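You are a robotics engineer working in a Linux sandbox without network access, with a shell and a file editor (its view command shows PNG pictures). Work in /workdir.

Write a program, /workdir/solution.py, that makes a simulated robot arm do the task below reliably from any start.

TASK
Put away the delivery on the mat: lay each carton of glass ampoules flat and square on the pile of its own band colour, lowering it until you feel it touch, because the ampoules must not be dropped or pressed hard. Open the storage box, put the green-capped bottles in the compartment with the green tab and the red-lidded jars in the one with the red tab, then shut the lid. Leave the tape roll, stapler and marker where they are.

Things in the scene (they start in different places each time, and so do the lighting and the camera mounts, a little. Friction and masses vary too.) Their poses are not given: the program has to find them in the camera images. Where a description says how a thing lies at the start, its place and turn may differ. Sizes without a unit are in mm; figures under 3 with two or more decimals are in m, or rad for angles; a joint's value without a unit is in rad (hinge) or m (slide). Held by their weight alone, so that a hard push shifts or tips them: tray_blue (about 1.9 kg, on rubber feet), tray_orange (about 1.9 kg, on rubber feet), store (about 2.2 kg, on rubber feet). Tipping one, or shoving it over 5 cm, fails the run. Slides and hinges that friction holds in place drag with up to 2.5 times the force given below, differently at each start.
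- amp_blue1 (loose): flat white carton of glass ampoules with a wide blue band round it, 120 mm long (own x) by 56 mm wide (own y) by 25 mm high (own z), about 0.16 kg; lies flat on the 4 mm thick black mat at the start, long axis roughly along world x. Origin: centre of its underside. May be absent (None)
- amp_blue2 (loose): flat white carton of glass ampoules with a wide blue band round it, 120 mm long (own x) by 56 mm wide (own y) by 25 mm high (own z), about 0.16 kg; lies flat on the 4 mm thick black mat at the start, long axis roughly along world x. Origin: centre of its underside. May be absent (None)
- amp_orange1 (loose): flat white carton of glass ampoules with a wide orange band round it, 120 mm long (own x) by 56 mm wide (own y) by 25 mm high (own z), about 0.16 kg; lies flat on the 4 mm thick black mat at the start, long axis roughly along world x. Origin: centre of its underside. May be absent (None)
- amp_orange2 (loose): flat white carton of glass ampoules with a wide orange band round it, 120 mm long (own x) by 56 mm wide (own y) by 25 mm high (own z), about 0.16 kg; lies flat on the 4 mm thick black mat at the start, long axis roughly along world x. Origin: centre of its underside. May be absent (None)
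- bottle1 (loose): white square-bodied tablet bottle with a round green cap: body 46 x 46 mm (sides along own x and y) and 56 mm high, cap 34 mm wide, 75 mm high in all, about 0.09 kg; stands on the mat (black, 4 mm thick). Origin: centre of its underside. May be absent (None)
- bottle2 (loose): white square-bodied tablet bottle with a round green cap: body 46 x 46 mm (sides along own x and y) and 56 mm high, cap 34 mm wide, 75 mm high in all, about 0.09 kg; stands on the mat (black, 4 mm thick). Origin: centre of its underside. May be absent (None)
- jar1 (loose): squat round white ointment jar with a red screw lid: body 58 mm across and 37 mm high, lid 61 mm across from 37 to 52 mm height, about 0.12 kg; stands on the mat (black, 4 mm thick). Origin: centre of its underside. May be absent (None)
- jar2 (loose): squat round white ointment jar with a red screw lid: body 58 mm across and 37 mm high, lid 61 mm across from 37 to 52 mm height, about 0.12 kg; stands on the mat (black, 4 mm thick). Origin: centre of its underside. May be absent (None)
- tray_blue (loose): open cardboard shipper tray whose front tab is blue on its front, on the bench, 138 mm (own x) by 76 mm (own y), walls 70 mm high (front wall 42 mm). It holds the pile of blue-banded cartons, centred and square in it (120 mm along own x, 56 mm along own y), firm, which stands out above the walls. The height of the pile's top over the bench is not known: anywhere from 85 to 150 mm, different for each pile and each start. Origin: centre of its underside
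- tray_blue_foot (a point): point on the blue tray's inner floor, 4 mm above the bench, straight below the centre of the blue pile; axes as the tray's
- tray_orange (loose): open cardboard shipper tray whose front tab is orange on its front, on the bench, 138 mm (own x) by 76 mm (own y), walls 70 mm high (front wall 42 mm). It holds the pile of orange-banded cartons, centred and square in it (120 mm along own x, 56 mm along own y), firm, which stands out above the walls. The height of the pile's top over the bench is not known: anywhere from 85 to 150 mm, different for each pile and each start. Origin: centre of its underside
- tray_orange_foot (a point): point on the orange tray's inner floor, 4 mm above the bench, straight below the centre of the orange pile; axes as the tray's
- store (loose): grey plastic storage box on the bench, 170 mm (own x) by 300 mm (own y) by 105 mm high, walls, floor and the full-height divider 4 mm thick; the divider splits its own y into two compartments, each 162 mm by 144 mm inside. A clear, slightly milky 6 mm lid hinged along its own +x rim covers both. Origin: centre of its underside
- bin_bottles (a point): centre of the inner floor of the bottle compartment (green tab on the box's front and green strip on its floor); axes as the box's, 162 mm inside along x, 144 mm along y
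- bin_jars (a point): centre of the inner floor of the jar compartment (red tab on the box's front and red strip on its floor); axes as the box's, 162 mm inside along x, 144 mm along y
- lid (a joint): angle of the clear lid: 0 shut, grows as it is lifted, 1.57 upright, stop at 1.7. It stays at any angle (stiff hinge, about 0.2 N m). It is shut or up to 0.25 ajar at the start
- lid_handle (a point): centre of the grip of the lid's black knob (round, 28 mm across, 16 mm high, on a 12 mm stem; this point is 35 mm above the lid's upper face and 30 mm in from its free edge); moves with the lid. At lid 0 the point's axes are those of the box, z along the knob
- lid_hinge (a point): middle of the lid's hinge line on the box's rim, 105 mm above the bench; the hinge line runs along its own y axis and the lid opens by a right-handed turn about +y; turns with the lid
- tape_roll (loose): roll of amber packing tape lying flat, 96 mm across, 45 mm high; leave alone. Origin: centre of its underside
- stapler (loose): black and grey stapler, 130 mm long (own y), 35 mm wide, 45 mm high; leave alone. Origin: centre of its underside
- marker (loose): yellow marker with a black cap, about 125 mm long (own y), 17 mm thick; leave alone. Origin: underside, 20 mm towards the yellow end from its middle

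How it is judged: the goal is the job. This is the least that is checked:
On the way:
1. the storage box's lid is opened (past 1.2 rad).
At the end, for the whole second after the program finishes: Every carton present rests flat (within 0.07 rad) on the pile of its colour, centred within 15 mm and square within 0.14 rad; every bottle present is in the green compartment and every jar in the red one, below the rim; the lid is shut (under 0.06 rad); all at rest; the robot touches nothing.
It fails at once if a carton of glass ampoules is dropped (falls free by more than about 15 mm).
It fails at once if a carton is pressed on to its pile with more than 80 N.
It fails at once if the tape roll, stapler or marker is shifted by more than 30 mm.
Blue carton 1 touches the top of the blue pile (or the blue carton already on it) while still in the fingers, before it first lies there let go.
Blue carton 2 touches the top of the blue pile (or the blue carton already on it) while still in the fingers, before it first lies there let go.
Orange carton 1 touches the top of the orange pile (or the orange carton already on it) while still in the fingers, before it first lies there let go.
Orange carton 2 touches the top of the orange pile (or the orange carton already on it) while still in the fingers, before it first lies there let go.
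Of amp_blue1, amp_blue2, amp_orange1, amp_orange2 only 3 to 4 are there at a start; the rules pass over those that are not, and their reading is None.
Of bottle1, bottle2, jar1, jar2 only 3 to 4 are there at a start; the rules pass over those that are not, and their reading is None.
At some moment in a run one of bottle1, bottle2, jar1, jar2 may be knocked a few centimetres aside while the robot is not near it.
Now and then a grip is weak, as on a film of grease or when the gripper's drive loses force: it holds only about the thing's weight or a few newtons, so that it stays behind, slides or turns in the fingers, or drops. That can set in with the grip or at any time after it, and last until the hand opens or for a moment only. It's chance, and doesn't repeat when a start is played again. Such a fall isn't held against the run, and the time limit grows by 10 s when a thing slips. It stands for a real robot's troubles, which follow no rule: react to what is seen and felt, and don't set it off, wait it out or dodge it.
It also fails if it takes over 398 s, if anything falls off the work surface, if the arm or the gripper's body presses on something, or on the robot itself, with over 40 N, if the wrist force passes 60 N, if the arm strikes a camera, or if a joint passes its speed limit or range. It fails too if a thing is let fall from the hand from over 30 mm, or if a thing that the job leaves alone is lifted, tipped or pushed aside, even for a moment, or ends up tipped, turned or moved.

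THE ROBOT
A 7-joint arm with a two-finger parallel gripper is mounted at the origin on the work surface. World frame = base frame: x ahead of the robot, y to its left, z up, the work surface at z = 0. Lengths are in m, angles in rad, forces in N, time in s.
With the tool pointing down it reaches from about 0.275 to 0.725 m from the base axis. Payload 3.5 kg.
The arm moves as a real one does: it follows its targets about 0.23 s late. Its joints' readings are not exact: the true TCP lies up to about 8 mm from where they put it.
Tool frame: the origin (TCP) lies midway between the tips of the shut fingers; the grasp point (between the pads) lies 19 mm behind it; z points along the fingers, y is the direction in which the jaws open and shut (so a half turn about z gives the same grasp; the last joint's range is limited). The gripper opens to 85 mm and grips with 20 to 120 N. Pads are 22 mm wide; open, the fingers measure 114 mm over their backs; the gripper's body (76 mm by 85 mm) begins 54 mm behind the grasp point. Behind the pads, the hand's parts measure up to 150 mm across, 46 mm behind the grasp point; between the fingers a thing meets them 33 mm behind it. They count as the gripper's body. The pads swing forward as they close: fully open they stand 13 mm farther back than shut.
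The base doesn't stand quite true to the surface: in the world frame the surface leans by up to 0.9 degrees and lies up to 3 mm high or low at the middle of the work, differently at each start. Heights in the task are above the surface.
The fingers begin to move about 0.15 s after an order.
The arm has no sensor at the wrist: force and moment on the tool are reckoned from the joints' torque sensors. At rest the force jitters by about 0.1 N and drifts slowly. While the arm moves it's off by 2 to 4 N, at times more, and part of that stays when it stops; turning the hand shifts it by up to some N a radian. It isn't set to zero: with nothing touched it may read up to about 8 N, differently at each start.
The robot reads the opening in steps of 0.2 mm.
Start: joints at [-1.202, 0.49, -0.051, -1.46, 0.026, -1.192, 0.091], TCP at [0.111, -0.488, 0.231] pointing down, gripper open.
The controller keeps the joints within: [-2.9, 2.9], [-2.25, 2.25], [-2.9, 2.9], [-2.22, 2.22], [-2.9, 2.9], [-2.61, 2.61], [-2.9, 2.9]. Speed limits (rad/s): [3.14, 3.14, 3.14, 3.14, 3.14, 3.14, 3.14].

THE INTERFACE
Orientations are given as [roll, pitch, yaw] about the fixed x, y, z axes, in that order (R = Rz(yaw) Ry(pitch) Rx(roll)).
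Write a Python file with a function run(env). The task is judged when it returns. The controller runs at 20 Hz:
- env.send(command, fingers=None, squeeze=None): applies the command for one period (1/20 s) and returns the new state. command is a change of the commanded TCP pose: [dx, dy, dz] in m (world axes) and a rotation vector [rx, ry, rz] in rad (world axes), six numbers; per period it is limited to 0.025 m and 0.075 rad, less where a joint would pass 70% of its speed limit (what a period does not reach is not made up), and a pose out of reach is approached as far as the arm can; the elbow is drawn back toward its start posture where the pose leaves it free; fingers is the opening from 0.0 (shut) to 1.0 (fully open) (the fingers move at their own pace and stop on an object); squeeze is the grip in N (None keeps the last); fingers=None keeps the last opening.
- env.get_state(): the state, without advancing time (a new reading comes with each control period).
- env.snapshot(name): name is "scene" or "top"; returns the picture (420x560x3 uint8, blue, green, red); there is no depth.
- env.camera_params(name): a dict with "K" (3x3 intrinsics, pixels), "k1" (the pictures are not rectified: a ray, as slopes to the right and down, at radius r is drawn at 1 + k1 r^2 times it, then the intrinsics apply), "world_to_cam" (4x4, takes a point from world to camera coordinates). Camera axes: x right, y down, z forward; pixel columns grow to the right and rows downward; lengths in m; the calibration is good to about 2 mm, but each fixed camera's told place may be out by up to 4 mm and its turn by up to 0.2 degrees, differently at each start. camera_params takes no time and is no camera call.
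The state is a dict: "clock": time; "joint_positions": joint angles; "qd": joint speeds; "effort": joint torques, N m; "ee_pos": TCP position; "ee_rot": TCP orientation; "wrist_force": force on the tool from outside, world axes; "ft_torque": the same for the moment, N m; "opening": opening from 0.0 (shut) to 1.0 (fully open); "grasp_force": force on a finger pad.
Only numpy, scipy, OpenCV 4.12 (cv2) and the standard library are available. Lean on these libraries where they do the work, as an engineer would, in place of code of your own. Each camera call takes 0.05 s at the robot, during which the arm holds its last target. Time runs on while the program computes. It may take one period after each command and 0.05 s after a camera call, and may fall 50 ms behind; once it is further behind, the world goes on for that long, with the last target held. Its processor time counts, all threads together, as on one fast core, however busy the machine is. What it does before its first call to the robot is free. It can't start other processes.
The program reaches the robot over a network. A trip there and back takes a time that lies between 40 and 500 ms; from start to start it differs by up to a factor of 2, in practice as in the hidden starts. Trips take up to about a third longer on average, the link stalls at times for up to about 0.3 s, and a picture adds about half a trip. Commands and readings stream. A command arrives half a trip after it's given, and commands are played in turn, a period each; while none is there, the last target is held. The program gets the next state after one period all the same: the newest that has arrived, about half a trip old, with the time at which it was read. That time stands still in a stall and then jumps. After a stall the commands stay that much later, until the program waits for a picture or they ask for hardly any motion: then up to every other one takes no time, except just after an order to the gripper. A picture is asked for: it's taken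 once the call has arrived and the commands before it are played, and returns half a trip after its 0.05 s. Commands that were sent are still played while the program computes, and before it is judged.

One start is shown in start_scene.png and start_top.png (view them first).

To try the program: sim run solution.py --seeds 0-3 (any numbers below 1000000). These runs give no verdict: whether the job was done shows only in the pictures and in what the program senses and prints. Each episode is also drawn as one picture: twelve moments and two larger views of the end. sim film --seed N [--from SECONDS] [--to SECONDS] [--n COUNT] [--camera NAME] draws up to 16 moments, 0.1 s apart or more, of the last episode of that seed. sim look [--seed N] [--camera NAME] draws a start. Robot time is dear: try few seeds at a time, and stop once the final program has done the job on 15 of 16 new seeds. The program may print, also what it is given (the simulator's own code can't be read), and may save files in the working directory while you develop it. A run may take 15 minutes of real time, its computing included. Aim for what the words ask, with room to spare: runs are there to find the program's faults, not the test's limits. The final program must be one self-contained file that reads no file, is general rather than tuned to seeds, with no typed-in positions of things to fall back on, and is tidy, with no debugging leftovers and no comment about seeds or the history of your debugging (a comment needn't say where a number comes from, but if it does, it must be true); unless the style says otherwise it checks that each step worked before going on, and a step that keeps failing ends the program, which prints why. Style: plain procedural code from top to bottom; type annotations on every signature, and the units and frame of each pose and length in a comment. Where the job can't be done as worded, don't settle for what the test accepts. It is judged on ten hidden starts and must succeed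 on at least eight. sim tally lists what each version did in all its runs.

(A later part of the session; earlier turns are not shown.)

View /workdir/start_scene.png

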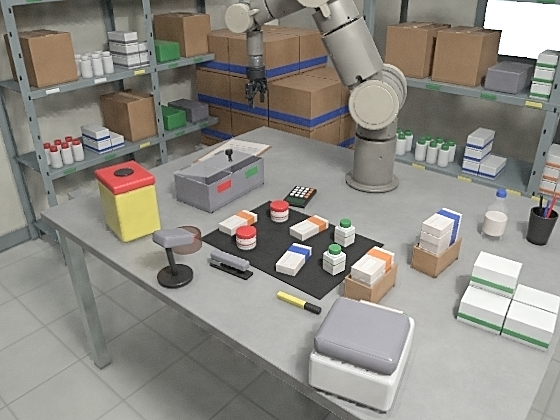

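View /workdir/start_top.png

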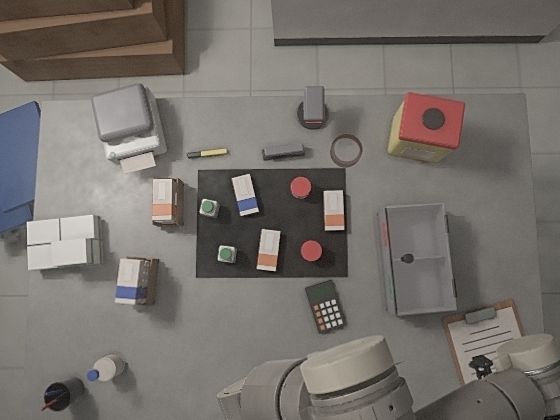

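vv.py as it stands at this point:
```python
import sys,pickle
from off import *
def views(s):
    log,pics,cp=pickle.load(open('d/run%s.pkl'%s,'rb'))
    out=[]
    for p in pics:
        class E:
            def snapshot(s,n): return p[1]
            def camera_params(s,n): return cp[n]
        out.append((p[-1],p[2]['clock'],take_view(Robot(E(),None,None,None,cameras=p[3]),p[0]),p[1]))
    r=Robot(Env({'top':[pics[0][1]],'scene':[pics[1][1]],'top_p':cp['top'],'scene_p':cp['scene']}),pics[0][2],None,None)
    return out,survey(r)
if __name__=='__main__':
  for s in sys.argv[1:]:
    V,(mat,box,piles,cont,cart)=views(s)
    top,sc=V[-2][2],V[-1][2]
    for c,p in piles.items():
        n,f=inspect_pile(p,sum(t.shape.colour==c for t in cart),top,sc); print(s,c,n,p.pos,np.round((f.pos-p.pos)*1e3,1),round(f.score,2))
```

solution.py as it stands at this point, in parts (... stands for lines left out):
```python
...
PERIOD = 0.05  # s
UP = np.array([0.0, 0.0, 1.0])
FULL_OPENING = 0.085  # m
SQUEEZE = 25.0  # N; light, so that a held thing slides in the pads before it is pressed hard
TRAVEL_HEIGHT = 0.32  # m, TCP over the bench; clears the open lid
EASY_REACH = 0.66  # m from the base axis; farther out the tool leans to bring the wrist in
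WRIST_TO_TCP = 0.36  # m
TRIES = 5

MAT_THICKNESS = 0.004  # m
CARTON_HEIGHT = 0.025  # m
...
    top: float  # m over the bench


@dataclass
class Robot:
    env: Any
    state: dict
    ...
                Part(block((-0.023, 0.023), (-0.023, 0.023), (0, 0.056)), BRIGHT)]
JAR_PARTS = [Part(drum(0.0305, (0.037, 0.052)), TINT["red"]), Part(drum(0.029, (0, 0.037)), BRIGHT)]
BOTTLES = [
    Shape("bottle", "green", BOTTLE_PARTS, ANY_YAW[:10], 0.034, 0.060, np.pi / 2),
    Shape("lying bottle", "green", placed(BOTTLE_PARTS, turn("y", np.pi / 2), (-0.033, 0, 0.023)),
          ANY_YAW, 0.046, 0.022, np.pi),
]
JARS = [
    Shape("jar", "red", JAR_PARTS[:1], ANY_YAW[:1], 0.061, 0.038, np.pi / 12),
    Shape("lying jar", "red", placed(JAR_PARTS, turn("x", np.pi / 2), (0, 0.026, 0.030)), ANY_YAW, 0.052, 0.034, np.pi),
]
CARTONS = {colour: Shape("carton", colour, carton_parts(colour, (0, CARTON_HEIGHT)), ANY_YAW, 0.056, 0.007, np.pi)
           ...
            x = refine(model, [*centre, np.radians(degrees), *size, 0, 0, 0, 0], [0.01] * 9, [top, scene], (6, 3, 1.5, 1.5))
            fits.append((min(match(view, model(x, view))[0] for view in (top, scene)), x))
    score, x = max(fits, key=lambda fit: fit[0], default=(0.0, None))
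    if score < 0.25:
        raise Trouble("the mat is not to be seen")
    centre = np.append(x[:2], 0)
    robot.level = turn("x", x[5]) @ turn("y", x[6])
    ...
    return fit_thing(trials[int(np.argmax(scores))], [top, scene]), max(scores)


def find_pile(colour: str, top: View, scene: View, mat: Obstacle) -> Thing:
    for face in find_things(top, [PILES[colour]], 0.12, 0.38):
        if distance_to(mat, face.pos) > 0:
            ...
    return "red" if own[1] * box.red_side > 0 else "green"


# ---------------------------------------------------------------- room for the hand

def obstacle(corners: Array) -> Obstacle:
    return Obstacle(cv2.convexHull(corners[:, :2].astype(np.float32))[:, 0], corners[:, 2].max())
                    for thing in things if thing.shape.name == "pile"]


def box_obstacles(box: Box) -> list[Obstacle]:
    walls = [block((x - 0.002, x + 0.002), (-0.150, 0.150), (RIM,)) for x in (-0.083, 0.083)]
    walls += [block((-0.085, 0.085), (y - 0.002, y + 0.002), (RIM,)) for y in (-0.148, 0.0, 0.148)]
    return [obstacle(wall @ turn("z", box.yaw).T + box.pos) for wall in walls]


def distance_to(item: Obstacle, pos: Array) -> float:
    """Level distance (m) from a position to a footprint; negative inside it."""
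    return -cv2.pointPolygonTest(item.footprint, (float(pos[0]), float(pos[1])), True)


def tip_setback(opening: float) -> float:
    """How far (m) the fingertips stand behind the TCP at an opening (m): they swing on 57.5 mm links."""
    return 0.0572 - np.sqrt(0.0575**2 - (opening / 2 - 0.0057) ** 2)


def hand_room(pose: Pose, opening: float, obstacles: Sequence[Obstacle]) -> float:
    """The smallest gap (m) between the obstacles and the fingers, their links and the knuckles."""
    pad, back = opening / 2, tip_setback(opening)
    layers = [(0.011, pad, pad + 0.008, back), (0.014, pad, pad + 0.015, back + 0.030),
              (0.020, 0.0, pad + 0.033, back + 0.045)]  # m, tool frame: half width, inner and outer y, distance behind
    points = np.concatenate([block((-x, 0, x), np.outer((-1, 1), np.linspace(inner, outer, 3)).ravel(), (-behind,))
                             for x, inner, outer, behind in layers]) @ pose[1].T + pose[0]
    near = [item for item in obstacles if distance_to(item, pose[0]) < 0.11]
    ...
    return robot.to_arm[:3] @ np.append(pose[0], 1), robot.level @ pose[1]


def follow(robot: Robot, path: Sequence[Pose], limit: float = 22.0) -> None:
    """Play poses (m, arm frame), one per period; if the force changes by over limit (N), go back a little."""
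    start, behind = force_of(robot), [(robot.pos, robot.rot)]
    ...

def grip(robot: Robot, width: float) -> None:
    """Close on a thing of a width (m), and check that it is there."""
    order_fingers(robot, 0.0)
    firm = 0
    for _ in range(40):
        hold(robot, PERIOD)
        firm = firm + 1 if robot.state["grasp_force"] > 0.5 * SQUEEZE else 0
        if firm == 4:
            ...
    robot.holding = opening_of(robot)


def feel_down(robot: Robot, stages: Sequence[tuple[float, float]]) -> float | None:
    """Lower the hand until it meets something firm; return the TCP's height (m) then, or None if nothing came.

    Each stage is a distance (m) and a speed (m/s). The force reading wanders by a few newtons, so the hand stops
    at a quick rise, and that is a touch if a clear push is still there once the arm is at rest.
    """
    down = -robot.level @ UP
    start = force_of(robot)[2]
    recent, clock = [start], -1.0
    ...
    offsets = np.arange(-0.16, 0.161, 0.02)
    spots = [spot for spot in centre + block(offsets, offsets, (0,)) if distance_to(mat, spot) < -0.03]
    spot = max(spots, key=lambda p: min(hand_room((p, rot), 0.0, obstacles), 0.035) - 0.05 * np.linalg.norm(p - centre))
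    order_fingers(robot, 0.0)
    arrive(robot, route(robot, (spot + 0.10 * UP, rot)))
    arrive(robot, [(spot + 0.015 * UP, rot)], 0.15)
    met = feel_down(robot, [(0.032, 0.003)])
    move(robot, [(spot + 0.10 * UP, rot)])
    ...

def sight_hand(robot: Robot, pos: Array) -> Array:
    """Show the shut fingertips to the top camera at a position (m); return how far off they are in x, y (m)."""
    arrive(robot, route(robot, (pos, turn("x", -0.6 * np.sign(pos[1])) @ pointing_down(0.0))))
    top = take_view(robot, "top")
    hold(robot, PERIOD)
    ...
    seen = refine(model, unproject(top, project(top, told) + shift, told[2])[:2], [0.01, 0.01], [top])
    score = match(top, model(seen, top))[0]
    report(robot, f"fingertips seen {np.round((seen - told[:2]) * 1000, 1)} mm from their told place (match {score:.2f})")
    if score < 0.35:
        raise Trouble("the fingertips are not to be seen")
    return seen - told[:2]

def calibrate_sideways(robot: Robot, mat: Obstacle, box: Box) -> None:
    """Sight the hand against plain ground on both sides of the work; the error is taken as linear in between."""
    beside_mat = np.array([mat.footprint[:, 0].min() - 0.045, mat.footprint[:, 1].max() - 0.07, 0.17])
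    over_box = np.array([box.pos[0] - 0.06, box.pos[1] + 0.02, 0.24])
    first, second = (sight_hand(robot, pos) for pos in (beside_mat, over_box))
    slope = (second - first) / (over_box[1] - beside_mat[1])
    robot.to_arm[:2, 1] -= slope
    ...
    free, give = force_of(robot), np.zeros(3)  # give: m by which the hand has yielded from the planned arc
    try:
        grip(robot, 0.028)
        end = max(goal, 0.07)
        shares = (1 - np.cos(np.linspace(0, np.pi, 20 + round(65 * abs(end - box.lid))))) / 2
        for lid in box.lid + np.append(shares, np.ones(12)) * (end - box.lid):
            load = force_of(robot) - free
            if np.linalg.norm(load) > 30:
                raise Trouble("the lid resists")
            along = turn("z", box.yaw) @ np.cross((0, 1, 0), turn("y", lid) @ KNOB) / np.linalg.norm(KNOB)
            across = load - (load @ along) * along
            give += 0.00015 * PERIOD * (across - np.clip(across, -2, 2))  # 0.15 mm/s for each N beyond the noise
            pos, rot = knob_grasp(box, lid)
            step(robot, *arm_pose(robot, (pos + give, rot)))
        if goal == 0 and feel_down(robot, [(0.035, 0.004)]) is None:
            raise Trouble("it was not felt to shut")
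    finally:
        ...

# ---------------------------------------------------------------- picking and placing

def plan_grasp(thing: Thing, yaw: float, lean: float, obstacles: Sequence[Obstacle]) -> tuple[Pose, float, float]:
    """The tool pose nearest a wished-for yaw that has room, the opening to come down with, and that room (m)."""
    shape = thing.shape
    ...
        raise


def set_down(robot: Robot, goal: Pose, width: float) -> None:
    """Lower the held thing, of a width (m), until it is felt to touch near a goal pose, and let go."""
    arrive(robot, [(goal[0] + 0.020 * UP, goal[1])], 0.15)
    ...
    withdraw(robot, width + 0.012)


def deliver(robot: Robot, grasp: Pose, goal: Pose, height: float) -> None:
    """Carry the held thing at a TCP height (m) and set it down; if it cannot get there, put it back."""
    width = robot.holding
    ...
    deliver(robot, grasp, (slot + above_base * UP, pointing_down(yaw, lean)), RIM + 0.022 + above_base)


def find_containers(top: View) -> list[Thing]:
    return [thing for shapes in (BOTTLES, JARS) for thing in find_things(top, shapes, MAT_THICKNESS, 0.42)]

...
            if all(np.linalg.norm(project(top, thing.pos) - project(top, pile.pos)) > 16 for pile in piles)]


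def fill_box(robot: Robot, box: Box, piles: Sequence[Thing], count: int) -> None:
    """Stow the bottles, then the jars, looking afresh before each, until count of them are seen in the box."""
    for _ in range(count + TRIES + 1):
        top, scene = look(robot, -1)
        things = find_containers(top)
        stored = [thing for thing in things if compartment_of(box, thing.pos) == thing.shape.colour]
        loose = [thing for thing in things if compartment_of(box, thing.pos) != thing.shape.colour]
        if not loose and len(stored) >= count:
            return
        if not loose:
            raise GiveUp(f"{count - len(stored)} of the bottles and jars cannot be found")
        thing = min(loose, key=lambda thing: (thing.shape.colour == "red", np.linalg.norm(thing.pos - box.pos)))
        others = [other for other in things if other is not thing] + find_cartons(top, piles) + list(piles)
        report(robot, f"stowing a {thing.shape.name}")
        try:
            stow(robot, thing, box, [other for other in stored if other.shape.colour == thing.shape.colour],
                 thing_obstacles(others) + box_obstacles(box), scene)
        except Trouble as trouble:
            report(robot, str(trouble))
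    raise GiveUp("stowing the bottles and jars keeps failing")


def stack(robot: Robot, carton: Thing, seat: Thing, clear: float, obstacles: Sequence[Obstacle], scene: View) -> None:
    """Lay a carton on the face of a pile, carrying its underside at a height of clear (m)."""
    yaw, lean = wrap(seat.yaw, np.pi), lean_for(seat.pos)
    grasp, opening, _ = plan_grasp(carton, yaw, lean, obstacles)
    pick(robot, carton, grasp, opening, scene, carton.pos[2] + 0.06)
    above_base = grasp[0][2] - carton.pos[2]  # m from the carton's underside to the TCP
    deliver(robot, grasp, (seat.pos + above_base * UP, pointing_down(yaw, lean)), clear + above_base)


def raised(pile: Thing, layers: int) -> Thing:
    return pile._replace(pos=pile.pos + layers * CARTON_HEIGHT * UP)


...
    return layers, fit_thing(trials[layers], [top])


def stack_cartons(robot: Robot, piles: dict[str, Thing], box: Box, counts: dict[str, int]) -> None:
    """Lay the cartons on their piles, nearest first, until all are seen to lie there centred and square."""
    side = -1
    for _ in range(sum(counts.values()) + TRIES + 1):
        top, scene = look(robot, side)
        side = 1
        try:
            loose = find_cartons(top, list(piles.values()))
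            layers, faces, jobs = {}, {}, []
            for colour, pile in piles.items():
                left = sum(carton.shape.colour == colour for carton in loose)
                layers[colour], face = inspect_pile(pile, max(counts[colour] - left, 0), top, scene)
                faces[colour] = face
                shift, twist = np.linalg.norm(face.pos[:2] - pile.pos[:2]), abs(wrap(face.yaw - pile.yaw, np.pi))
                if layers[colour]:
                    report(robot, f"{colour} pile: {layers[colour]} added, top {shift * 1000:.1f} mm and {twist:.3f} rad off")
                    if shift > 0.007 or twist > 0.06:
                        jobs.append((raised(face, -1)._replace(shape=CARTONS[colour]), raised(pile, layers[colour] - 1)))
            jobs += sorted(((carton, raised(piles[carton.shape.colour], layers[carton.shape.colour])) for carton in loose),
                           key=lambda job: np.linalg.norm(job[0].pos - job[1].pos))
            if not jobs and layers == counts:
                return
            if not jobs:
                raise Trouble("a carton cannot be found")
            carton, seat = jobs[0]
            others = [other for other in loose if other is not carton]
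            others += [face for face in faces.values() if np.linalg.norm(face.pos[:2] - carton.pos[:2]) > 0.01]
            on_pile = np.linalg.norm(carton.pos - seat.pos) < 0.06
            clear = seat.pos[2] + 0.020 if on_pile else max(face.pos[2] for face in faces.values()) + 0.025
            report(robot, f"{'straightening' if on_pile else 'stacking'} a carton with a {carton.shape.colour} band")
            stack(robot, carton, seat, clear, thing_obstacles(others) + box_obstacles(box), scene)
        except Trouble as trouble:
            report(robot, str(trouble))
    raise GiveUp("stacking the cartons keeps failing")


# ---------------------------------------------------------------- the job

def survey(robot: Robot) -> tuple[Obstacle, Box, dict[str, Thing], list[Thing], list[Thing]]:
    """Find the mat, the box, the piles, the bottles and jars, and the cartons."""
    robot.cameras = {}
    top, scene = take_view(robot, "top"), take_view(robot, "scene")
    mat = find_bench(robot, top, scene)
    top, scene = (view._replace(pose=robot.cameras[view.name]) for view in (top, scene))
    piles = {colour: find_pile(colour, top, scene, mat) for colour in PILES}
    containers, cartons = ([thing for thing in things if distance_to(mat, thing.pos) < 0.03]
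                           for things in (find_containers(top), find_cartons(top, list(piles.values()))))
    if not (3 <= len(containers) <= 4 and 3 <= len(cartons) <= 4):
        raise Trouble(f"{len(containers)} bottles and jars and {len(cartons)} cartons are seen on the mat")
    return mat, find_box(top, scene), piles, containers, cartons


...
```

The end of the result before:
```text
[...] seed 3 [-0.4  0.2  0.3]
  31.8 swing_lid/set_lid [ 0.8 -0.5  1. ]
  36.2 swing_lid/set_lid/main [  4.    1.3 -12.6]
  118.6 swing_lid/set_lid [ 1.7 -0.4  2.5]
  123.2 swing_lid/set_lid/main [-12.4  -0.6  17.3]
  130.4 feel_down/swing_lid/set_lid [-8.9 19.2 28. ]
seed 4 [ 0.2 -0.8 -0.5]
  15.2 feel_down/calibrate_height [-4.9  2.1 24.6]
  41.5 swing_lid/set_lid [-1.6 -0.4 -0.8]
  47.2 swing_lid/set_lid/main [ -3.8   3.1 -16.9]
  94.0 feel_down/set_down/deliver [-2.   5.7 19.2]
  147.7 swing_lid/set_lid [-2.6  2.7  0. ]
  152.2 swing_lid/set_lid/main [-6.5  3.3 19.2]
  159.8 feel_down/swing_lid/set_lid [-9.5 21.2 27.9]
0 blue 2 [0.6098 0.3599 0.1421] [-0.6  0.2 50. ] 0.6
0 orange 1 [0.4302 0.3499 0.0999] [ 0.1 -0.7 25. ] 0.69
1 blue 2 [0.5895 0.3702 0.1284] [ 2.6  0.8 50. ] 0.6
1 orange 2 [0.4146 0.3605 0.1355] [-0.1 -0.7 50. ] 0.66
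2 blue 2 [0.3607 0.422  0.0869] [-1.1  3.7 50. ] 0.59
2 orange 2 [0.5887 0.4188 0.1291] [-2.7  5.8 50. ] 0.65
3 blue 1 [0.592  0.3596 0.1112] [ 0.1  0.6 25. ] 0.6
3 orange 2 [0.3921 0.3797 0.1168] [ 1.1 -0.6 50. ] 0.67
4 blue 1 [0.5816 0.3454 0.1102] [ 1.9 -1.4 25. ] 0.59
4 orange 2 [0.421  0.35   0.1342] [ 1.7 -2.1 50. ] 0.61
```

```bash
cd /workdir; cat > lid.py <<'E'
from vv import *
np.set_printoptions(precision=1)
for s in sys.argv[1:]:
    log,pics,cp=pickle.load(open('d/run%s.pkl'%s,'rb'));V,(mat,box,piles,cont,cart)=views(s)
    A=pics[-1][4];F0=np.median([l['wrist_force'] for l in log],axis=0)
    L=[l for l in log if l['who'][:2]==['step','swing_lid']]
    print('seed',s,round(box.lid,3))
    for l in L[::12]:
        p=np.linalg.solve(A,np.r_[l['ee_pos'],1])[:3]-.016*Rotation.from_euler('xyz',l['ee_rot']).as_matrix()[:,2]
        o=turn('z',-box.yaw)@(p-box.pos)-HINGE;r=np.hypot(o[0],o[2]);u=o*[1,0,1]/r;t=np.cross([0,1,0],u);F=turn('z',-box.yaw)@(l['wrist_force']-F0);M=turn('z',-box.yaw)@l['ft_torque']
        print('  %.1f th %.2f r %.1f y %.1f  Ft %.1f Fr %.1f Fy %.1f My %.2f'%(l['clock'],np.arctan2(o[2],-o[0])-.285,r*1e3,o[1]*1e3,F@t,F@u,F[1],M[1]))
E
python3 lid.py 4 3
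```

```text
seed 4 0.024
  42.5 th 0.02 r 145.8 y -0.1  Ft 0.2 Fr -0.7 Fy -0.0 My -0.16
  43.1 th 0.03 r 145.7 y -0.0  Ft -2.2 Fr -0.6 Fy 0.8 My -0.06
  43.7 th 0.08 r 145.5 y -0.1  Ft -6.0 Fr -2.4 Fy 2.6 My -0.15
  44.3 th 0.21 r 145.0 y 0.1  Ft -4.7 Fr -4.8 Fy 2.4 My -0.46
  44.9 th 0.39 r 144.7 y -0.4  Ft -6.1 Fr -6.5 Fy 0.2 My -0.37
  45.5 th 0.61 r 144.2 y -0.7  Ft -4.6 Fr -9.3 Fy 1.4 My -0.51
  46.1 th 0.86 r 145.2 y -0.5  Ft -5.9 Fr -13.1 Fy -2.6 My -0.21
  46.7 th 1.09 r 143.4 y 0.4  Ft -6.4 Fr -11.6 Fy -2.9 My 0.64
  47.3 th 1.29 r 142.7 y 1.2  Ft -4.4 Fr -15.3 Fy -3.2 My 0.78
  47.9 th 1.47 r 143.2 y 0.6  Ft -6.2 Fr -7.1 Fy -3.9 My 1.23
  48.5 th 1.60 r 143.8 y 0.7  Ft -5.4 Fr 6.1 Fy -2.0 My 0.60
  49.1 th 1.64 r 144.1 y 0.8  Ft -5.2 Fr 5.7 Fy -3.6 My 0.51
  149.2 th 1.63 r 149.2 y -1.2  Ft -2.4 Fr 3.6 Fy 1.4 My 0.06
  149.8 th 1.61 r 149.2 y -1.2  Ft 1.8 Fr 2.3 Fy 2.4 My -0.62
  150.4 th 1.53 r 148.9 y -1.5  Ft 1.8 Fr -0.9 Fy 8.5 My -0.65
  151.0 th 1.39 r 148.2 y -1.5  Ft 2.5 Fr 5.9 Fy 0.4 My -0.89
  151.6 th 1.19 r 146.9 y -1.6  Ft 2.0 Fr 14.7 Fy -3.2 My -0.33
  152.2 th 0.94 r 145.2 y -1.5  Ft 3.0 Fr 19.4 Fy -6.2 My 0.52
  152.8 th 0.69 r 143.9 y -1.6  Ft 1.3 Fr 11.0 Fy -5.7 My 0.66
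  153.4 th 0.47 r 143.2 y -1.7  Ft 4.1 Fr 7.7 Fy -4.9 My 0.33
  154.0 th 0.28 r 142.5 y -1.7  Ft 1.8 Fr 7.3 Fy -4.1 My 0.69
  154.6 th 0.16 r 142.2 y -1.7  Ft 3.8 Fr 7.8 Fy -4.5 My 0.79
  155.2 th 0.11 r 142.1 y -1.7  Ft 1.5 Fr 7.2 Fy -3.7 My 0.81
seed 3 0.058
  32.6 th 0.06 r 145.7 y -2.2  Ft 1.1 Fr -2.5 Fy -5.6 My -0.43
  33.2 th 0.06 r 145.8 y -2.2  Ft 1.9 Fr -1.9 Fy -4.4 My -0.53
  33.8 th 0.11 r 145.7 y -2.1  Ft -5.3 Fr -3.4 Fy -2.9 My -0.22
  34.4 th 0.23 r 145.8 y -2.1  Ft -5.1 Fr -7.3 Fy -1.8 My -0.84
  35.0 th 0.41 r 145.8 y -1.7  Ft -6.7 Fr -7.4 Fy -3.6 My -0.27
  35.6 th 0.64 r 145.4 y -1.2  Ft -5.0 Fr -3.8 Fy -1.4 My 0.41
  36.2 th 0.89 r 145.3 y -0.9  Ft -4.7 Fr -10.7 Fy 4.3 My -0.16
  36.8 th 1.13 r 145.2 y -1.6  Ft -5.9 Fr -0.2 Fy -1.1 My 0.98
  37.4 th 1.34 r 145.1 y -1.2  Ft -4.3 Fr 4.6 Fy 0.2 My 0.94
  38.0 th 1.50 r 145.2 y -0.9  Ft -4.6 Fr 4.2 Fy -1.8 My 0.77
  38.6 th 1.60 r 145.4 y -0.7  Ft -4.9 Fr 4.2 Fy 0.9 My 0.70
  39.2 th 1.63 r 145.5 y -0.7  Ft -5.7 Fr 3.3 Fy 2.3 My 0.77
  120.3 th 1.60 r 146.6 y -2.2  Ft -0.7 Fr 1.5 Fy 0.5 My 0.14
  120.9 th 1.58 r 146.6 y -2.3  Ft 2.5 Fr 0.1 Fy 2.1 My -0.50
  121.5 th 1.48 r 146.8 y -2.7  Ft 4.3 Fr 5.2 Fy 2.0 My -1.03
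  122.1 th 1.33 r 147.0 y -3.0  Ft 5.8 Fr 8.4 Fy -0.5 My -0.99
  122.7 th 1.12 r 147.1 y -3.4  Ft 6.0 Fr 14.1 Fy -6.5 My -0.45
  123.2 th 0.88 r 147.1 y -3.6  Ft 4.8 Fr 13.8 Fy -10.2 My 0.50
  123.9 th 0.64 r 147.9 y -4.2  Ft 6.0 Fr -1.1 Fy -3.4 My -1.01
  124.5 th 0.41 r 148.3 y -4.6  Ft 2.7 Fr 4.1 Fy -4.0 My 0.08
  125.1 th 0.24 r 148.5 y -4.8  Ft 5.1 Fr 4.0 Fy -4.3 My 0.14
  125.6 th 0.13 r 148.6 y -4.9  Ft 4.5 Fr 3.9 Fy -5.1 My 0.15
  126.3 th 0.07 r 148.6 y -5.0  Ft 5.0 Fr 4.4 Fy -0.6 My 0.38
```

```bash
cd /workdir; cat > ed.py <<'E'
s=open('solution.py').read()
def rep(a,b):
    global s
    assert s.count(a)>=1,a
    s=s.replace(a,b)
def between(a,b,new):
    global s
    i=s.index(a);j=s.index(b,i); s=s[:i]+new+s[j:]
def save(): open('solution.py','w').write(s)
E
python3 - <<'E'
exec(open('ed.py').read())
rep("SQUEEZE = 25.0","SQUEEZE = 20.0")
rep("TRIES = 5\n","BUMP = 34.0  # N on the tool that means it has run into something\nTRIES = 5\n")
rep("0.034, 0.060, np.pi / 2)","0.034, 0.060, np.pi / 12)")
rep('''(-0.033, 0, 0.023)),
          ANY_YAW, 0.046, 0.022,''','''(-0.0375, 0, 0.023)),
          ANY_YAW, 0.046, 0.030,''')
rep("ANY_YAW, 0.052, 0.034,","ANY_YAW, 0.052, 0.034,")
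between("def box_obstacles(","def distance_to(",'''def box_obstacles(box: Box, compartment: str | None = None) -> list[Obstacle]:
    """The box as a solid block or, from inside a compartment, its four walls, the open lid on top of one."""
    if compartment is None:
        solids = [block((-0.085, 0.085), (-0.150, 0.150), (RIM,))]  # m, own frame
    else:
        y = compartment_y(box, compartment)
        solids = [block((-0.3, -0.081), (-0.3, 0.3), (RIM,)), block((0.081, 0.3), (-0.3, 0.3), (RIM + 0.170,)),
                  block((-0.3, 0.3), (y - 0.3, y - 0.072), (RIM,)), block((-0.3, 0.3), (y + 0.072, y + 0.3), (RIM,))]
    return [obstacle(solid @ turn("z", box.yaw).T + box.pos) for solid in solids]


''')
rep('''# ---------------------------------------------------------------- room for the hand
''','''def compartment_y(box: Box, colour: str) -> float:
    """Own y (m) of the middle of the compartment with a tab colour."""
    return 0.074 * box.red_side * (1 if colour == "red" else -1)


# ---------------------------------------------------------------- room for the hand
''')
rep('''def tip_setback(''','''def gap_between(first: Obstacle, second: Obstacle) -> float:
    """Level gap (m) between two footprints; negative if they overlap."""
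    return min(distance_to(a, point) for a, b in ((first, second), (second, first))
               for point in (*b.footprint, b.footprint.mean(axis=0)))


def tip_setback(''')
between('''    """The smallest gap (m) between the obstacles''',"    points = np.concatenate([block((-x, 0, x)",'''    """The smallest gap (m) between the obstacles and the hand, at a tool pose and an opening (m)."""
    pad, back = opening / 2, tip_setback(opening)
    layers = [  # m, tool frame: half width in x, inner and outer y, distance behind the TCP
        (0.011, pad, pad + 0.008, back),  # fingertips
        (0.014, pad, pad + 0.015, back + 0.030),  # backs of the fingers
        (0.020, 0.0, pad + 0.033, back + 0.045),  # knuckles
        (0.038, 0.0, 0.043, 0.076),  # body
        (0.020, 0.0, 0.066, 0.090),  # drive links
    ]
''')
between("def follow(","def move(",'''def follow(robot: Robot, path: Sequence[Pose]) -> None:
    """Play poses (m, arm frame), one per period; after a bump, go back a little."""
    for count, pose in enumerate(path):
        step(robot, *pose)
        if count > 10 and np.linalg.norm(force_of(robot)) > BUMP:  # earlier readings date from before this path
            for earlier in path[max(count - 16, 0):count][::-1]:
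                step(robot, *earlier)
            raise Trouble("the hand ran into something")


''')
rep("def feel_down(robot: Robot, stages: Sequence[tuple[float, float]]) -> float | None:","def feel_down(robot: Robot, stages: Sequence[tuple[float, float]], heading: Array = -UP) -> float | None:")
rep("down = -robot.level @ UP","down = robot.level @ heading")
rep('''    order_fingers(robot, 0.0)
    firm = 0
''','''    order_fingers(robot, 0.0)
    step(robot, robot.pos + 0.001 * UP, robot.rot)  # the pads swing forward as they close
    firm = 0
''')
rep("if np.linalg.norm(load) > 30:","if np.linalg.norm(load) > BUMP:")
rep("give += 0.00015 * PERIOD * (across - np.clip(across, -2, 2))  # 0.15 mm/s","give += 0.0002 * PERIOD * (across - np.clip(across, -2, 2))  # 0.2 mm/s")
rep("feel_down(robot, [(0.035, 0.004)]) is None","feel_down(robot, [(0.035, 0.0035)], -along) is None")
rep("end = max(goal, 0.07)","end = max(goal, 0.06)")
# sighting
rep('turn("x", -0.6 * np.sign(pos[1]))','turn("x", -SHOW_TILT * np.sign(pos[1]))')
rep("WRIST_TO_TCP = 0.36  # m\n","WRIST_TO_TCP = 0.36  # m\nSHOW_TILT = 0.52  # rad from straight down at which the top camera sees the fingertips past the wrist\n")
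rep("    if score < 0.35:\n        raise Trouble(\"the fingertips","    if score < 0.25:\n        raise Trouble(\"the fingertips")
rep('''    over_box = np.array([box.pos[0] - 0.06, box.pos[1] + 0.02, 0.24])
''','''    wrist_y = abs(box.pos[1]) + WRIST_TO_TCP * np.sin(SHOW_TILT)
    over_box = np.array([min(box.pos[0] - 0.04, np.sqrt(0.68**2 - wrist_y**2)), box.pos[1], 0.23])
''')
rep('''def find_pile(''','''def on_its_support(thing: Thing, top: View, scene: View) -> Thing:
    """Raise a thing if the scene camera clearly shows that it has come to rest on, or half on, a carton."""
    pixel = project(top, thing.pos)
    trials = [thing._replace(pos=unproject(top, pixel, thing.pos[2] + share * CARTON_HEIGHT)) for share in (0, 0.5, 1)]
    scores = [match(scene, parts_of(trial)[:1], 1)[0] for trial in trials]
    return trials[int(np.argmax(scores))] if max(scores) > max(0.45, scores[0] + 0.2) else thing


def find_pile(''')
between("def plan_grasp(","def set_down(",'''def plan_grasp(thing: Thing, yaw: float, lean: float, obstacles: Sequence[Obstacle]) -> Grasp:
    """A grasp with room for the hand; by preference square to the thing and near a wished-for yaw (rad)."""
    shape = thing.shape
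    pos = thing.pos + (shape.tips - tip_setback(shape.width)) * UP
    options = []
    for spin, margin in itertools.product(np.arange(0, np.pi - 0.01, shape.jaw_step), (0.012, 0.010, 0.008, 0.006)):
        swing = wrap(thing.yaw + spin - yaw, np.pi)
        pose, opening = (pos, pointing_down(yaw + swing, lean)), shape.width + 2 * margin  # margin: m from pad to thing
        room = hand_room(pose, opening, obstacles)
        merit = min(room, margin) + 0.2 * min(room, 0.02) - 0.001 * abs(swing) - 0.002 * abs(wrap(spin, np.pi / 2))
        options.append((merit, Grasp(pose, yaw + swing, opening, room)))
    return max(options, key=lambda option: option[0])[1]


def pick(robot: Robot, thing: Thing, grasp: Grasp, scene: View, hover: float) -> None:
    """Grip a thing, after checking from a TCP height of hover (m) that it still is as the scene picture showed."""
    pos, rot = grasp.pose
    order_fingers(robot, grasp.opening)
    arrive(robot, route(robot, (np.append(pos[:2], hover), rot)))
    before, now = (match(view, parts_of(thing)[:1], 1)[0] for view in (scene, take_view(robot, "scene")))
    if before > 0.3 and now < 0.55 * before:
        raise Trouble("it has moved")
    try:
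        if grasp.room < 0.003 or thing.shape.name.startswith("lying") or thing.pos[2] > 2 * MAT_THICKNESS:
            arrive(robot, [(pos + 0.032 * UP, rot)], 0.1)
            met = feel_down(robot, [(0.032, 0.006)])
            if met is not None and met > pos[2] + 0.008:
                raise Trouble("the fingers cannot get down beside it")
        else:
            arrive(robot, [grasp.pose], 0.1)
        grip(robot, thing.shape.width)
    except Trouble:
        withdraw(robot, grasp.opening)
        raise


''')
rep('''@dataclass
class Robot''','''class Grasp(NamedTuple):
    pose: Pose  # of the tool
    yaw: float  # rad, of the tool's x
    opening: float  # m, while coming down
    room: float  # m, smallest gap from the hand to anything else


@dataclass
class Robot''')
between("def deliver(","def find_containers(",'''def deliver(robot: Robot, grasp: Pose, goal: Pose, height: float, via: Sequence[Array] = ()) -> None:
    """Carry the held thing at a TCP height (m), over any via points (m), and set it down; else put it back."""
    width = robot.holding
    start, end = ((np.append(pos[:2], height), rot) for pos, rot in (grasp, goal))
    try:
        arrive(robot, [start, *((np.append(pos[:2], height), goal[1]) for pos in via), end], 0.4)
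        set_down(robot, goal, width)
    except Trouble:
        if robot.holding:
            pos, rot = bench_pose(robot)
            arrive(robot, [(np.append(pos[:2], height), rot), start], 0.2)
            set_down(robot, grasp, width)
        raise


def plan_slot(box: Box, thing: Thing, grasp: Grasp, rot: Array, stored: Sequence[Thing]) -> tuple[Array, float]:
    """Where (m) in its compartment to put a thing held with a tool rotation, and the room (m) that leaves.

    The first thing goes to the end farther from the base, so that a second one fits.
    """
    others = thing_obstacles(stored) + box_obstacles(box, thing.shape.colour)
    spin = np.arctan2(rot[1, 0], rot[0, 0]) - grasp.yaw
    own = obstacle(np.concatenate([part.corners for part in placed(thing.shape.parts, turn("z", thing.yaw + spin), (0, 0, 0))]))
    options = []
    for x, y in itertools.product((0, -0.01, 0.01, -0.025, 0.025, -0.04), np.arange(-0.042, 0.043, 0.0035)):  # m, own axes
        slot = box.pos + turn("z", box.yaw) @ (x, compartment_y(box, thing.shape.colour) + y, BOX_FLOOR)
        there = own._replace(footprint=np.float32(own.footprint + slot[:2]))
        room = min(gap_between(there, other) for other in others)
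        if room > -0.005:
            room = min(room, hand_room((slot + grasp.pose[0] - thing.pos, rot), thing.shape.width + 0.012, others))
        outward = 0 if stored else 0.2 * abs(y) + 0.01 * np.linalg.norm(slot)
        options.append((min(room, 0.006) + 0.1 * min(room, 0.015) + outward - 0.05 * abs(x), slot, room))
    return max(options, key=lambda option: option[0])[1:]


def stow(robot: Robot, thing: Thing, box: Box, stored: Sequence[Thing], obstacles: Sequence[Obstacle], scene: View) -> None:
    """Carry one bottle or jar into its compartment, which holds the stored things."""
    yaw = wrap(box.yaw + np.pi / 2, np.pi)  # the jaws lie along the compartment's longer side
    slot = thing.pos
    for _ in range(2):  # the lean and the slot depend on each other
        lean = lean_for(slot)
        grasp, rot = plan_grasp(thing, yaw, lean, obstacles), pointing_down(yaw, lean)
        slot, room = plan_slot(box, thing, grasp, rot, stored)
    if room < -0.002:
        raise Trouble("there is no room for it in its compartment")
    pick(robot, thing, grasp, scene, RIM + 0.035)
    above_base = grasp.pose[0][2] - thing.pos[2]  # m from the thing's underside to the TCP
    in_front = slot - turn("z", box.yaw) @ (0.12, 0, 0)  # so that it never passes over the other compartment
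    deliver(robot, grasp.pose, (slot + above_base * UP, rot), RIM + 0.022 + above_base, [in_front])


''')
between("def fill_box(","def raised(",'''def fill_box(robot: Robot, box: Box, piles: Sequence[Thing], count: int) -> None:
    """Stow the bottles, then the jars, looking afresh before each, until count of them are seen in the box."""
    for _ in range(count + TRIES + 1):
        try:
            top, scene = look(robot, -1)
            things = find_containers(top)
            stored = [thing for thing in things if compartment_of(box, thing.pos) == thing.shape.colour]
            loose = [thing for thing in things if compartment_of(box, thing.pos) != thing.shape.colour]
            if len(stored) >= count:
                return
            if not loose:
                raise Trouble(f"{count - len(stored)} of the bottles and jars cannot be found")
            thing = min(loose, key=lambda thing: (thing.shape.colour == "red", np.linalg.norm(thing.pos - box.pos)))
            others = [other for other in things if other is not thing] + find_cartons(top, piles) + list(piles)
            report(robot, f"stowing a {thing.shape.name}")
            stow(robot, on_its_support(thing, top, scene), box,
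                 [other for other in things if compartment_of(box, other.pos) == thing.shape.colour],
                 thing_obstacles(others) + box_obstacles(box, compartment_of(box, thing.pos)), scene)
        except Trouble as trouble:
            report(robot, str(trouble))
    raise GiveUp("stowing the bottles and jars keeps failing")


def stack(robot: Robot, carton: Thing, seat: Thing, clear: float, obstacles: Sequence[Obstacle], scene: View) -> None:
    """Lay a carton on the face of a pile, carrying its underside at a height of clear (m)."""
    yaw, lean = wrap(seat.yaw, np.pi), lean_for(seat.pos)
    grasp = plan_grasp(carton, yaw, lean, obstacles)
    pick(robot, carton, grasp, scene, carton.pos[2] + 0.06)
    above_base = grasp.pose[0][2] - carton.pos[2]  # m from the carton's underside to the TCP
    deliver(robot, grasp.pose, (seat.pos + above_base * UP, pointing_down(yaw, lean)), clear + above_base)


''')
between("def stack_cartons(","# ---------------------------------------------------------------- the job",'''def stack_cartons(robot: Robot, piles: dict[str, Thing], box: Box, counts: dict[str, int]) -> None:
    """Lay the cartons on their piles until all are seen to lie there centred and square.

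    The cartons nearest the piles go first, so that none is carried over another.
    """
    aim = {colour: np.zeros(3) for colour in piles}  # m; makes up for the arm's remaining error along the jaws
    side, just_laid = -1, None
    for _ in range(sum(counts.values()) + TRIES + 1):
        try:
            top, scene = look(robot, side)
            side = 1
            loose = find_cartons(top, list(piles.values()))
            layers, faces, askew = {}, {}, []
            for colour, pile in piles.items():
                left = sum(carton.shape.colour == colour for carton in loose)
                layers[colour], faces[colour] = inspect_pile(pile, max(counts[colour] - left, 0), top, scene)
                shift, twist = (faces[colour].pos - pile.pos) * (1, 1, 0), wrap(faces[colour].yaw - pile.yaw, np.pi)
                if layers[colour] and (np.linalg.norm(shift) > 0.008 or abs(twist) > 0.06):
                    askew.append(colour)
                if colour == just_laid:
                    report(robot, f"it lies {np.linalg.norm(shift) * 1000:.1f} mm and {abs(twist):.3f} rad off the pile")
                    jaw = turn("z", pile.yaw)[:, 1]
                    aim[colour] -= np.clip(shift @ jaw, -0.01, 0.01) * jaw
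                    just_laid = None
            if askew:
                colour = askew[0]
                report(robot, f"straightening the top carton of the {colour} pile")
                carton = raised(faces.pop(colour), -1)._replace(shape=CARTONS[colour])
                seat = raised(piles[colour], layers[colour] - 1)
                clear = seat.pos[2] + 0.020
            elif layers == counts:
                return
            elif loose:
                carton = min(loose, key=lambda thing: abs(thing.pos[1] - piles[thing.shape.colour].pos[1]))
                loose = [other for other in loose if other is not carton]
                colour, carton = carton.shape.colour, on_its_support(carton, top, scene)
                report(robot, f"taking a carton to the {colour} pile")
                seat = raised(piles[colour], layers[colour])
                clear = max(face.pos[2] for face in faces.values()) + 0.025
            else:
                raise Trouble("a carton cannot be found")
            stack(robot, carton, seat._replace(pos=seat.pos + aim[colour]), clear,
                  thing_obstacles([*loose, *faces.values()]) + box_obstacles(box), scene)
            just_laid = colour
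        except Trouble as trouble:
            report(robot, str(trouble))
    raise GiveUp("stacking the cartons keeps failing")


''')
save()
E
cat > t5.py <<'E'
from vv import *
for s in sys.argv[1:]:
    V,(mat,box,piles,cont,cart)=views(s)
    L=[v for v in V if v[0]=='look']; print('seed',s,box[:3])
    for a,b in zip(L[::2],L[1::2]):
        top,sc=a[2],b[2]
        th=[t for sh in (BOTTLES,JARS) for t in find_things(top,sh,.004,.25)];c=find_cartons(top,list(piles.values()))
        try: bb=fit_box(box,top,sc); bs=str(np.round((bb.pos-box.pos)[:2]*1e3,1))+' %.3f %.3f'%(bb.yaw-box.yaw,bb.lid)
        except Trouble as e: bs=str(e)
        print(' ',round(a[1]),bs,[(t.shape.name,compartment_of(box,t.pos),round(t.score,2)) for t in th],[round(t.score,2) for t in c],[t.shape.name for t in th+c if on_its_support(t,top,sc).pos[2]>.005])
    t=time.time();st=[]
    for t0 in cont:
        yaw=wrap(box.yaw+np.pi/2,np.pi);slot=t0.pos
        for _ in range(2):
            lean=lean_for(slot);g=plan_grasp(t0,yaw,lean,thing_obstacles([o for o in cont+cart+list(piles.values()) if o is not t0])+box_obstacles(box));slot,room=plan_slot(box,t0,g,pointing_down(yaw,lean),[o for o in st if o.shape is t0.shape])
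        st.append(t0._replace(pos=slot,yaw=t0.yaw+yaw-g.yaw));print('   ',t0.shape.name,round(g.yaw,2),round(g.opening,3),round(g.room,3),round(lean,2),turn('z',-box.yaw)@(slot-box.pos),round(room,4))
    print(time.time()-t)
E
python3 t5.py 1 2 3 4
```

```text
seed 1 (array([ 0.4807, -0.3284,  0.    ]), np.float64(-1.6645297852355863), np.float64(0.1914426923567638))
  44 [-3.5 -0.8] 0.001 1.606 [('bottle', None, 0.75), ('bottle', None, 0.74), ('jar', None, 0.72), ('jar', None, 0.7)] [0.77, 0.74, 0.79, 0.79] []
  45 [-3.4 -0.7] 0.001 1.606 [('bottle', None, 0.75), ('bottle', None, 0.74), ('jar', None, 0.72), ('jar', None, 0.7)] [0.77, 0.74, 0.79, 0.79] []
  67 [-3.4 -0.6] -0.000 1.607 [('bottle', None, 0.75), ('bottle', 'green', 0.53), ('jar', None, 0.72), ('jar', None, 0.7)] [0.76, 0.74, 0.79, 0.79] []
  79 [-3.6 -0.6] 0.000 1.608 [('bottle', None, 0.74), ('bottle', 'green', 0.52), ('jar', None, 0.72), ('jar', None, 0.7), ('lying jar', None, 0.25)] [0.76, 0.74, 0.79, 0.79] []
  91 [-3.6 -0.5] 0.000 1.608 [('bottle', None, 0.74), ('bottle', 'green', 0.52), ('jar', None, 0.72), ('jar', None, 0.7)] [0.76, 0.74, 0.79, 0.79] []
  113 [-3.5 -0.4] -0.001 1.608 [('bottle', 'green', 0.54), ('bottle', 'green', 0.45), ('jar', None, 0.72), ('jar', None, 0.7), ('lying jar', None, 0.25)] [0.76, 0.74, 0.79, 0.79] []
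  134 [-3.4 -0.2] -0.001 1.609 [('bottle', 'green', 0.54), ('bottle', 'green', 0.46), ('jar', None, 0.72), ('jar', 'red', 0.66), ('lying jar', None, 0.26)] [0.77, 0.74, 0.79, 0.79] []
  156 [-3.4 -0.2] -0.001 1.610 [('bottle', 'green', 0.54), ('bottle', 'green', 0.47), ('jar', 'red', 0.65), ('jar', 'red', 0.62), ('lying jar', None, 0.26)] [0.78, 0.76, 0.79, 0.79] []
  179 [-3.1  1.4] -0.007 -0.002 [('jar', 'red', 0.46), ('jar', 'red', 0.37)] [0.77, 0.76, 0.79, 0.79] []
  180 [-3.1  1.4] -0.007 -0.003 [('jar', 'red', 0.46), ('jar', 'red', 0.37)] [0.77, 0.76, 0.79, 0.79] []
  201 [-3.1  1.4] -0.008 -0.000 [('jar', 'red', 0.46), ('jar', 'red', 0.38)] [0.75, 0.75, 0.77] []
  221 [-3.1  1.4] -0.007 -0.002 [('jar', 'red', 0.46), ('jar', 'red', 0.38)] [0.75, 0.75] []
  243 [-3.2  1.4] -0.007 -0.003 [('jar', 'red', 0.46), ('jar', 'red', 0.38)] [0.75] []
  268 [-3.1  1.3] -0.008 -0.004 [('jar', 'red', 0.46), ('jar', 'red', 0.37)] [0.75] []
  291 [-3.1  1.4] -0.008 0.001 [('jar', 'red', 0.47), ('jar', 'red', 0.38)] [] []
    bottle -0.29 0.058 0.059 0.0 [-0.    -0.032  0.004] 0.007
    bottle 0.58 0.058 0.062 0.0 [-0.     -0.1055  0.004 ] 0.015
    jar 0.15 0.085 0.037 0.07 [0.    0.109 0.004] 0.0065
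    jar 0.21 0.085 0.038 0.0 [-0.     0.039  0.004] 0.0065
0.6410679817199707
seed 2 (array([ 0.4264, -0.3513,  0.    ]), np.float64(-1.5948831895612763), np.float64(0.2302854632421903))
  44 [ 0.3 -0.1] 0.007 1.608 [('bottle', None, 0.73), ('jar', None, 0.66), ('jar', None, 0.66)] [0.76, 0.75, 0.78, 0.78] []
  45 [ 0.1 -0.2] 0.006 1.607 [('bottle', None, 0.73), ('jar', None, 0.66), ('jar', None, 0.66)] [0.76, 0.75, 0.78, 0.78] []
  66 [ 0.3 -0.1] 0.006 1.607 [('bottle', 'green', 0.58), ('jar', None, 0.68), ('jar', None, 0.65)] [0.76, 0.75, 0.78, 0.78] []
  87 [ 0.3 -0. ] 0.007 1.608 [('bottle', 'green', 0.58), ('jar', None, 0.66), ('jar', 'red', 0.63)] [0.76, 0.75, 0.78, 0.78] []
  108 [ 0.2 -0.1] 0.007 1.608 [('bottle', 'green', 0.59), ('jar', 'red', 0.62), ('jar', 'red', 0.62)] [0.76, 0.75, 0.78, 0.78] []
  132 [1.  0.7] 0.004 -0.004 [('jar', 'red', 0.42), ('jar', 'red', 0.41)] [0.76, 0.75, 0.78, 0.78] []
  133 [0.8 0.7] 0.001 -0.008 [('jar', 'red', 0.42), ('jar', 'red', 0.41)] [0.76, 0.75, 0.77, 0.77] []
  155 [1.1 1. ] 0.001 -0.006 [('jar', 'red', 0.43), ('jar', 'red', 0.41)] [0.76, 0.78, 0.78] []
  181 [1.1 0.9] 0.002 -0.004 [('jar', 'red', 0.44), ('jar', 'red', 0.42)] [0.78, 0.78] []
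  203 [1.1 1. ] 0.002 -0.004 [('jar', 'red', 0.43), ('jar', 'red', 0.42)] [0.78] []
  227 [1.2 1. ] 0.002 -0.004 [('jar', 'red', 0.44), ('jar', 'red', 0.43)] [0.79] []
  251 [1.2 1. ] 0.002 -0.005 [('jar', 'red', 0.44), ('jar', 'red', 0.42)] [0.79] []
  275 [1.2 1.2] 0.001 -0.005 [('jar', 'red', 0.44), ('jar', 'red', 0.42)] [0.79] []
  298 [1.2 1.2] 0.001 -0.002 [('jar', 'red', 0.44), ('jar', 'red', 0.43)] [] []
    bottle 0.59 0.058 0.1 0.0 [ 0.    -0.032  0.004] 0.007
    jar 0.16 0.085 0.1 0.0 [-0.     0.109  0.004] 0.0065
    jar -0.06 0.085 0.027 0.0 [0.    0.039 0.004] 0.0065
0.48922038078308105
seed 3 (array([ 0.5358, -0.3547,  0.    ]), np.float64(-1.4844270341143047), np.float64(0.05758483424575633))
  44 [-1.1 -2. ] -0.002 1.588 [('bottle', None, 0.73), ('bottle', None, 0.72), ('jar', None, 0.61), ('lying jar', None, 0.26)] [0.74, 0.78, 0.78] []
  45 [-1.1 -2. ] -0.003 1.587 [('bottle', None, 0.73), ('bottle', None, 0.72), ('jar', None, 0.62), ('lying jar', None, 0.26)] [0.74, 0.78, 0.78] []
  66 [-1.2 -2. ] -0.002 1.587 [('bottle', None, 0.73), ('bottle', 'green', 0.58), ('jar', None, 0.61), ('lying jar', None, 0.26)] [0.74, 0.78, 0.78] []
  88 [-1.2 -2. ] -0.003 1.586 [('bottle', 'green', 0.64), ('bottle', 'green', 0.6), ('jar', None, 0.62), ('lying jar', None, 0.26)] [0.74, 0.78, 0.78] []
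  112 [-1.3 -1.9] -0.003 1.586 [('bottle', 'green', 0.63), ('bottle', 'green', 0.59), ('jar', 'red', 0.62)] [0.74, 0.78, 0.78] []
  135 [-0.8 -1. ] -0.003 -0.009 [('bottle', 'green', 0.45), ('jar', 'red', 0.43)] [0.74, 0.78, 0.78] []
  136 [-0.8 -1. ] -0.003 -0.008 [('bottle', 'green', 0.45), ('jar', 'red', 0.43)] [0.74, 0.78, 0.78] []
  157 [-0.8 -1.1] -0.003 -0.009 [('bottle', 'green', 0.45), ('jar', 'red', 0.43)] [0.74, 0.78] []
  178 [-0.9 -1. ] -0.003 -0.007 [('bottle', 'green', 0.46), ('jar', 'red', 0.43)] [0.78] []
  199 [-0.8 -1. ] -0.003 -0.009 [('bottle', 'green', 0.46), ('jar', 'red', 0.44)] [] []
    bottle -0.08 0.058 0.087 0.0 [ 0.    -0.032  0.004] 0.007
    bottle -0.59 0.058 0.083 0.0 [-0.    -0.095  0.004] 0.015
    jar 0.31 0.085 0.1 0.25 [0.    0.109 0.004] 0.0065
0.5144782066345215
seed 4 (array([ 0.4741, -0.3361,  0.    ]), np.float64(-1.4948412799709325), np.float64(0.02368645748338961))
  54 [-1.8 -9. ] 0.003 1.568 [('bottle', None, 0.71), ('bottle', None, 0.7), ('lying bottle', None, 0.4), ('lying bottle', 'green', 0.27), ('jar', None, 0.66), ('jar', None, 0.62), ('lying jar', 'red', 0.27)] [0.72, 0.78, 0.76] []
  55 [-1.7 -9.2] 0.001 1.568 [('bottle', None, 0.71), ('bottle', None, 0.7), ('lying bottle', None, 0.4), ('lying bottle', 'green', 0.27), ('jar', None, 0.66), ('jar', None, 0.62), ('lying jar', 'red', 0.27)] [0.72, 0.78, 0.76] []
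  76 [-1.9 -9.2] -0.000 1.566 [('bottle', None, 0.71), ('bottle', 'green', 0.5), ('lying bottle', None, 0.4), ('jar', None, 0.67), ('jar', None, 0.62), ('lying jar', 'red', 0.27)] [0.73, 0.78, 0.76] []
  98 [-1.6 -9.1] -0.000 1.567 [('bottle', 'green', 0.55), ('bottle', 'green', 0.51), ('lying bottle', None, 0.4), ('lying bottle', 'green', 0.33), ('jar', None, 0.67), ('jar', None, 0.62), ('lying jar', 'red', 0.28)] [0.73, 0.78, 0.76] []
  120 [-1.5 -9.1] 0.001 1.569 [('bottle', 'green', 0.55), ('bottle', 'green', 0.51), ('lying bottle', None, 0.4), ('jar', 'red', 0.67), ('jar', None, 0.62)] [0.73, 0.78, 0.76] []
  142 [-1.2 -8.9] 0.001 1.568 [('bottle', 'green', 0.55), ('bottle', 'green', 0.52), ('lying bottle', None, 0.4), ('jar', 'red', 0.66), ('jar', 'red', 0.64)] [0.73, 0.78, 0.76] []
  164 [-0.3 -7.9] -0.005 -0.005 [('bottle', 'green', 0.39), ('lying bottle', None, 0.36), ('bottle', 'green', 0.31), ('jar', 'red', 0.51), ('jar', 'red', 0.45)] [0.72, 0.78, 0.76] []
  166 [-0.2 -7.8] -0.006 -0.005 [('bottle', 'green', 0.38), ('bottle', 'green', 0.31), ('jar', 'red', 0.51), ('jar', 'red', 0.45)] [0.72, 0.78, 0.76] []
  187 [-0.2 -8.3] -0.004 -0.013 [('bottle', 'green', 0.39), ('bottle', 'green', 0.32), ('jar', 'red', 0.51), ('jar', 'red', 0.45)] [0.75, 0.78] []
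  210 [-0.3 -8.2] -0.006 -0.011 [('bottle', 'green', 0.38), ('lying bottle', None, 0.36), ('bottle', 'green', 0.31), ('jar', 'red', 0.52), ('jar', 'red', 0.45)] [0.78] []
  233 [-0.2 -8. ] -0.005 -0.005 [('lying bottle', None, 0.4), ('bottle', 'green', 0.38), ('bottle', 'green', 0.32), ('jar', 'red', 0.52), ('jar', 'red', 0.45)] [] []
    bottle -0.46 0.058 0.063 0.0 [-0.    -0.032  0.004] 0.007
    bottle 0.14 0.058 0.049 0.0 [-0.    -0.095  0.004] 0.015
    jar -0.08 0.085 0.1 0.03 [0.    0.109 0.004] 0.0065
    jar 0.16 0.085 0.1 0.0 [-0.     0.039  0.004] 0.0065
0.567272424697876
```

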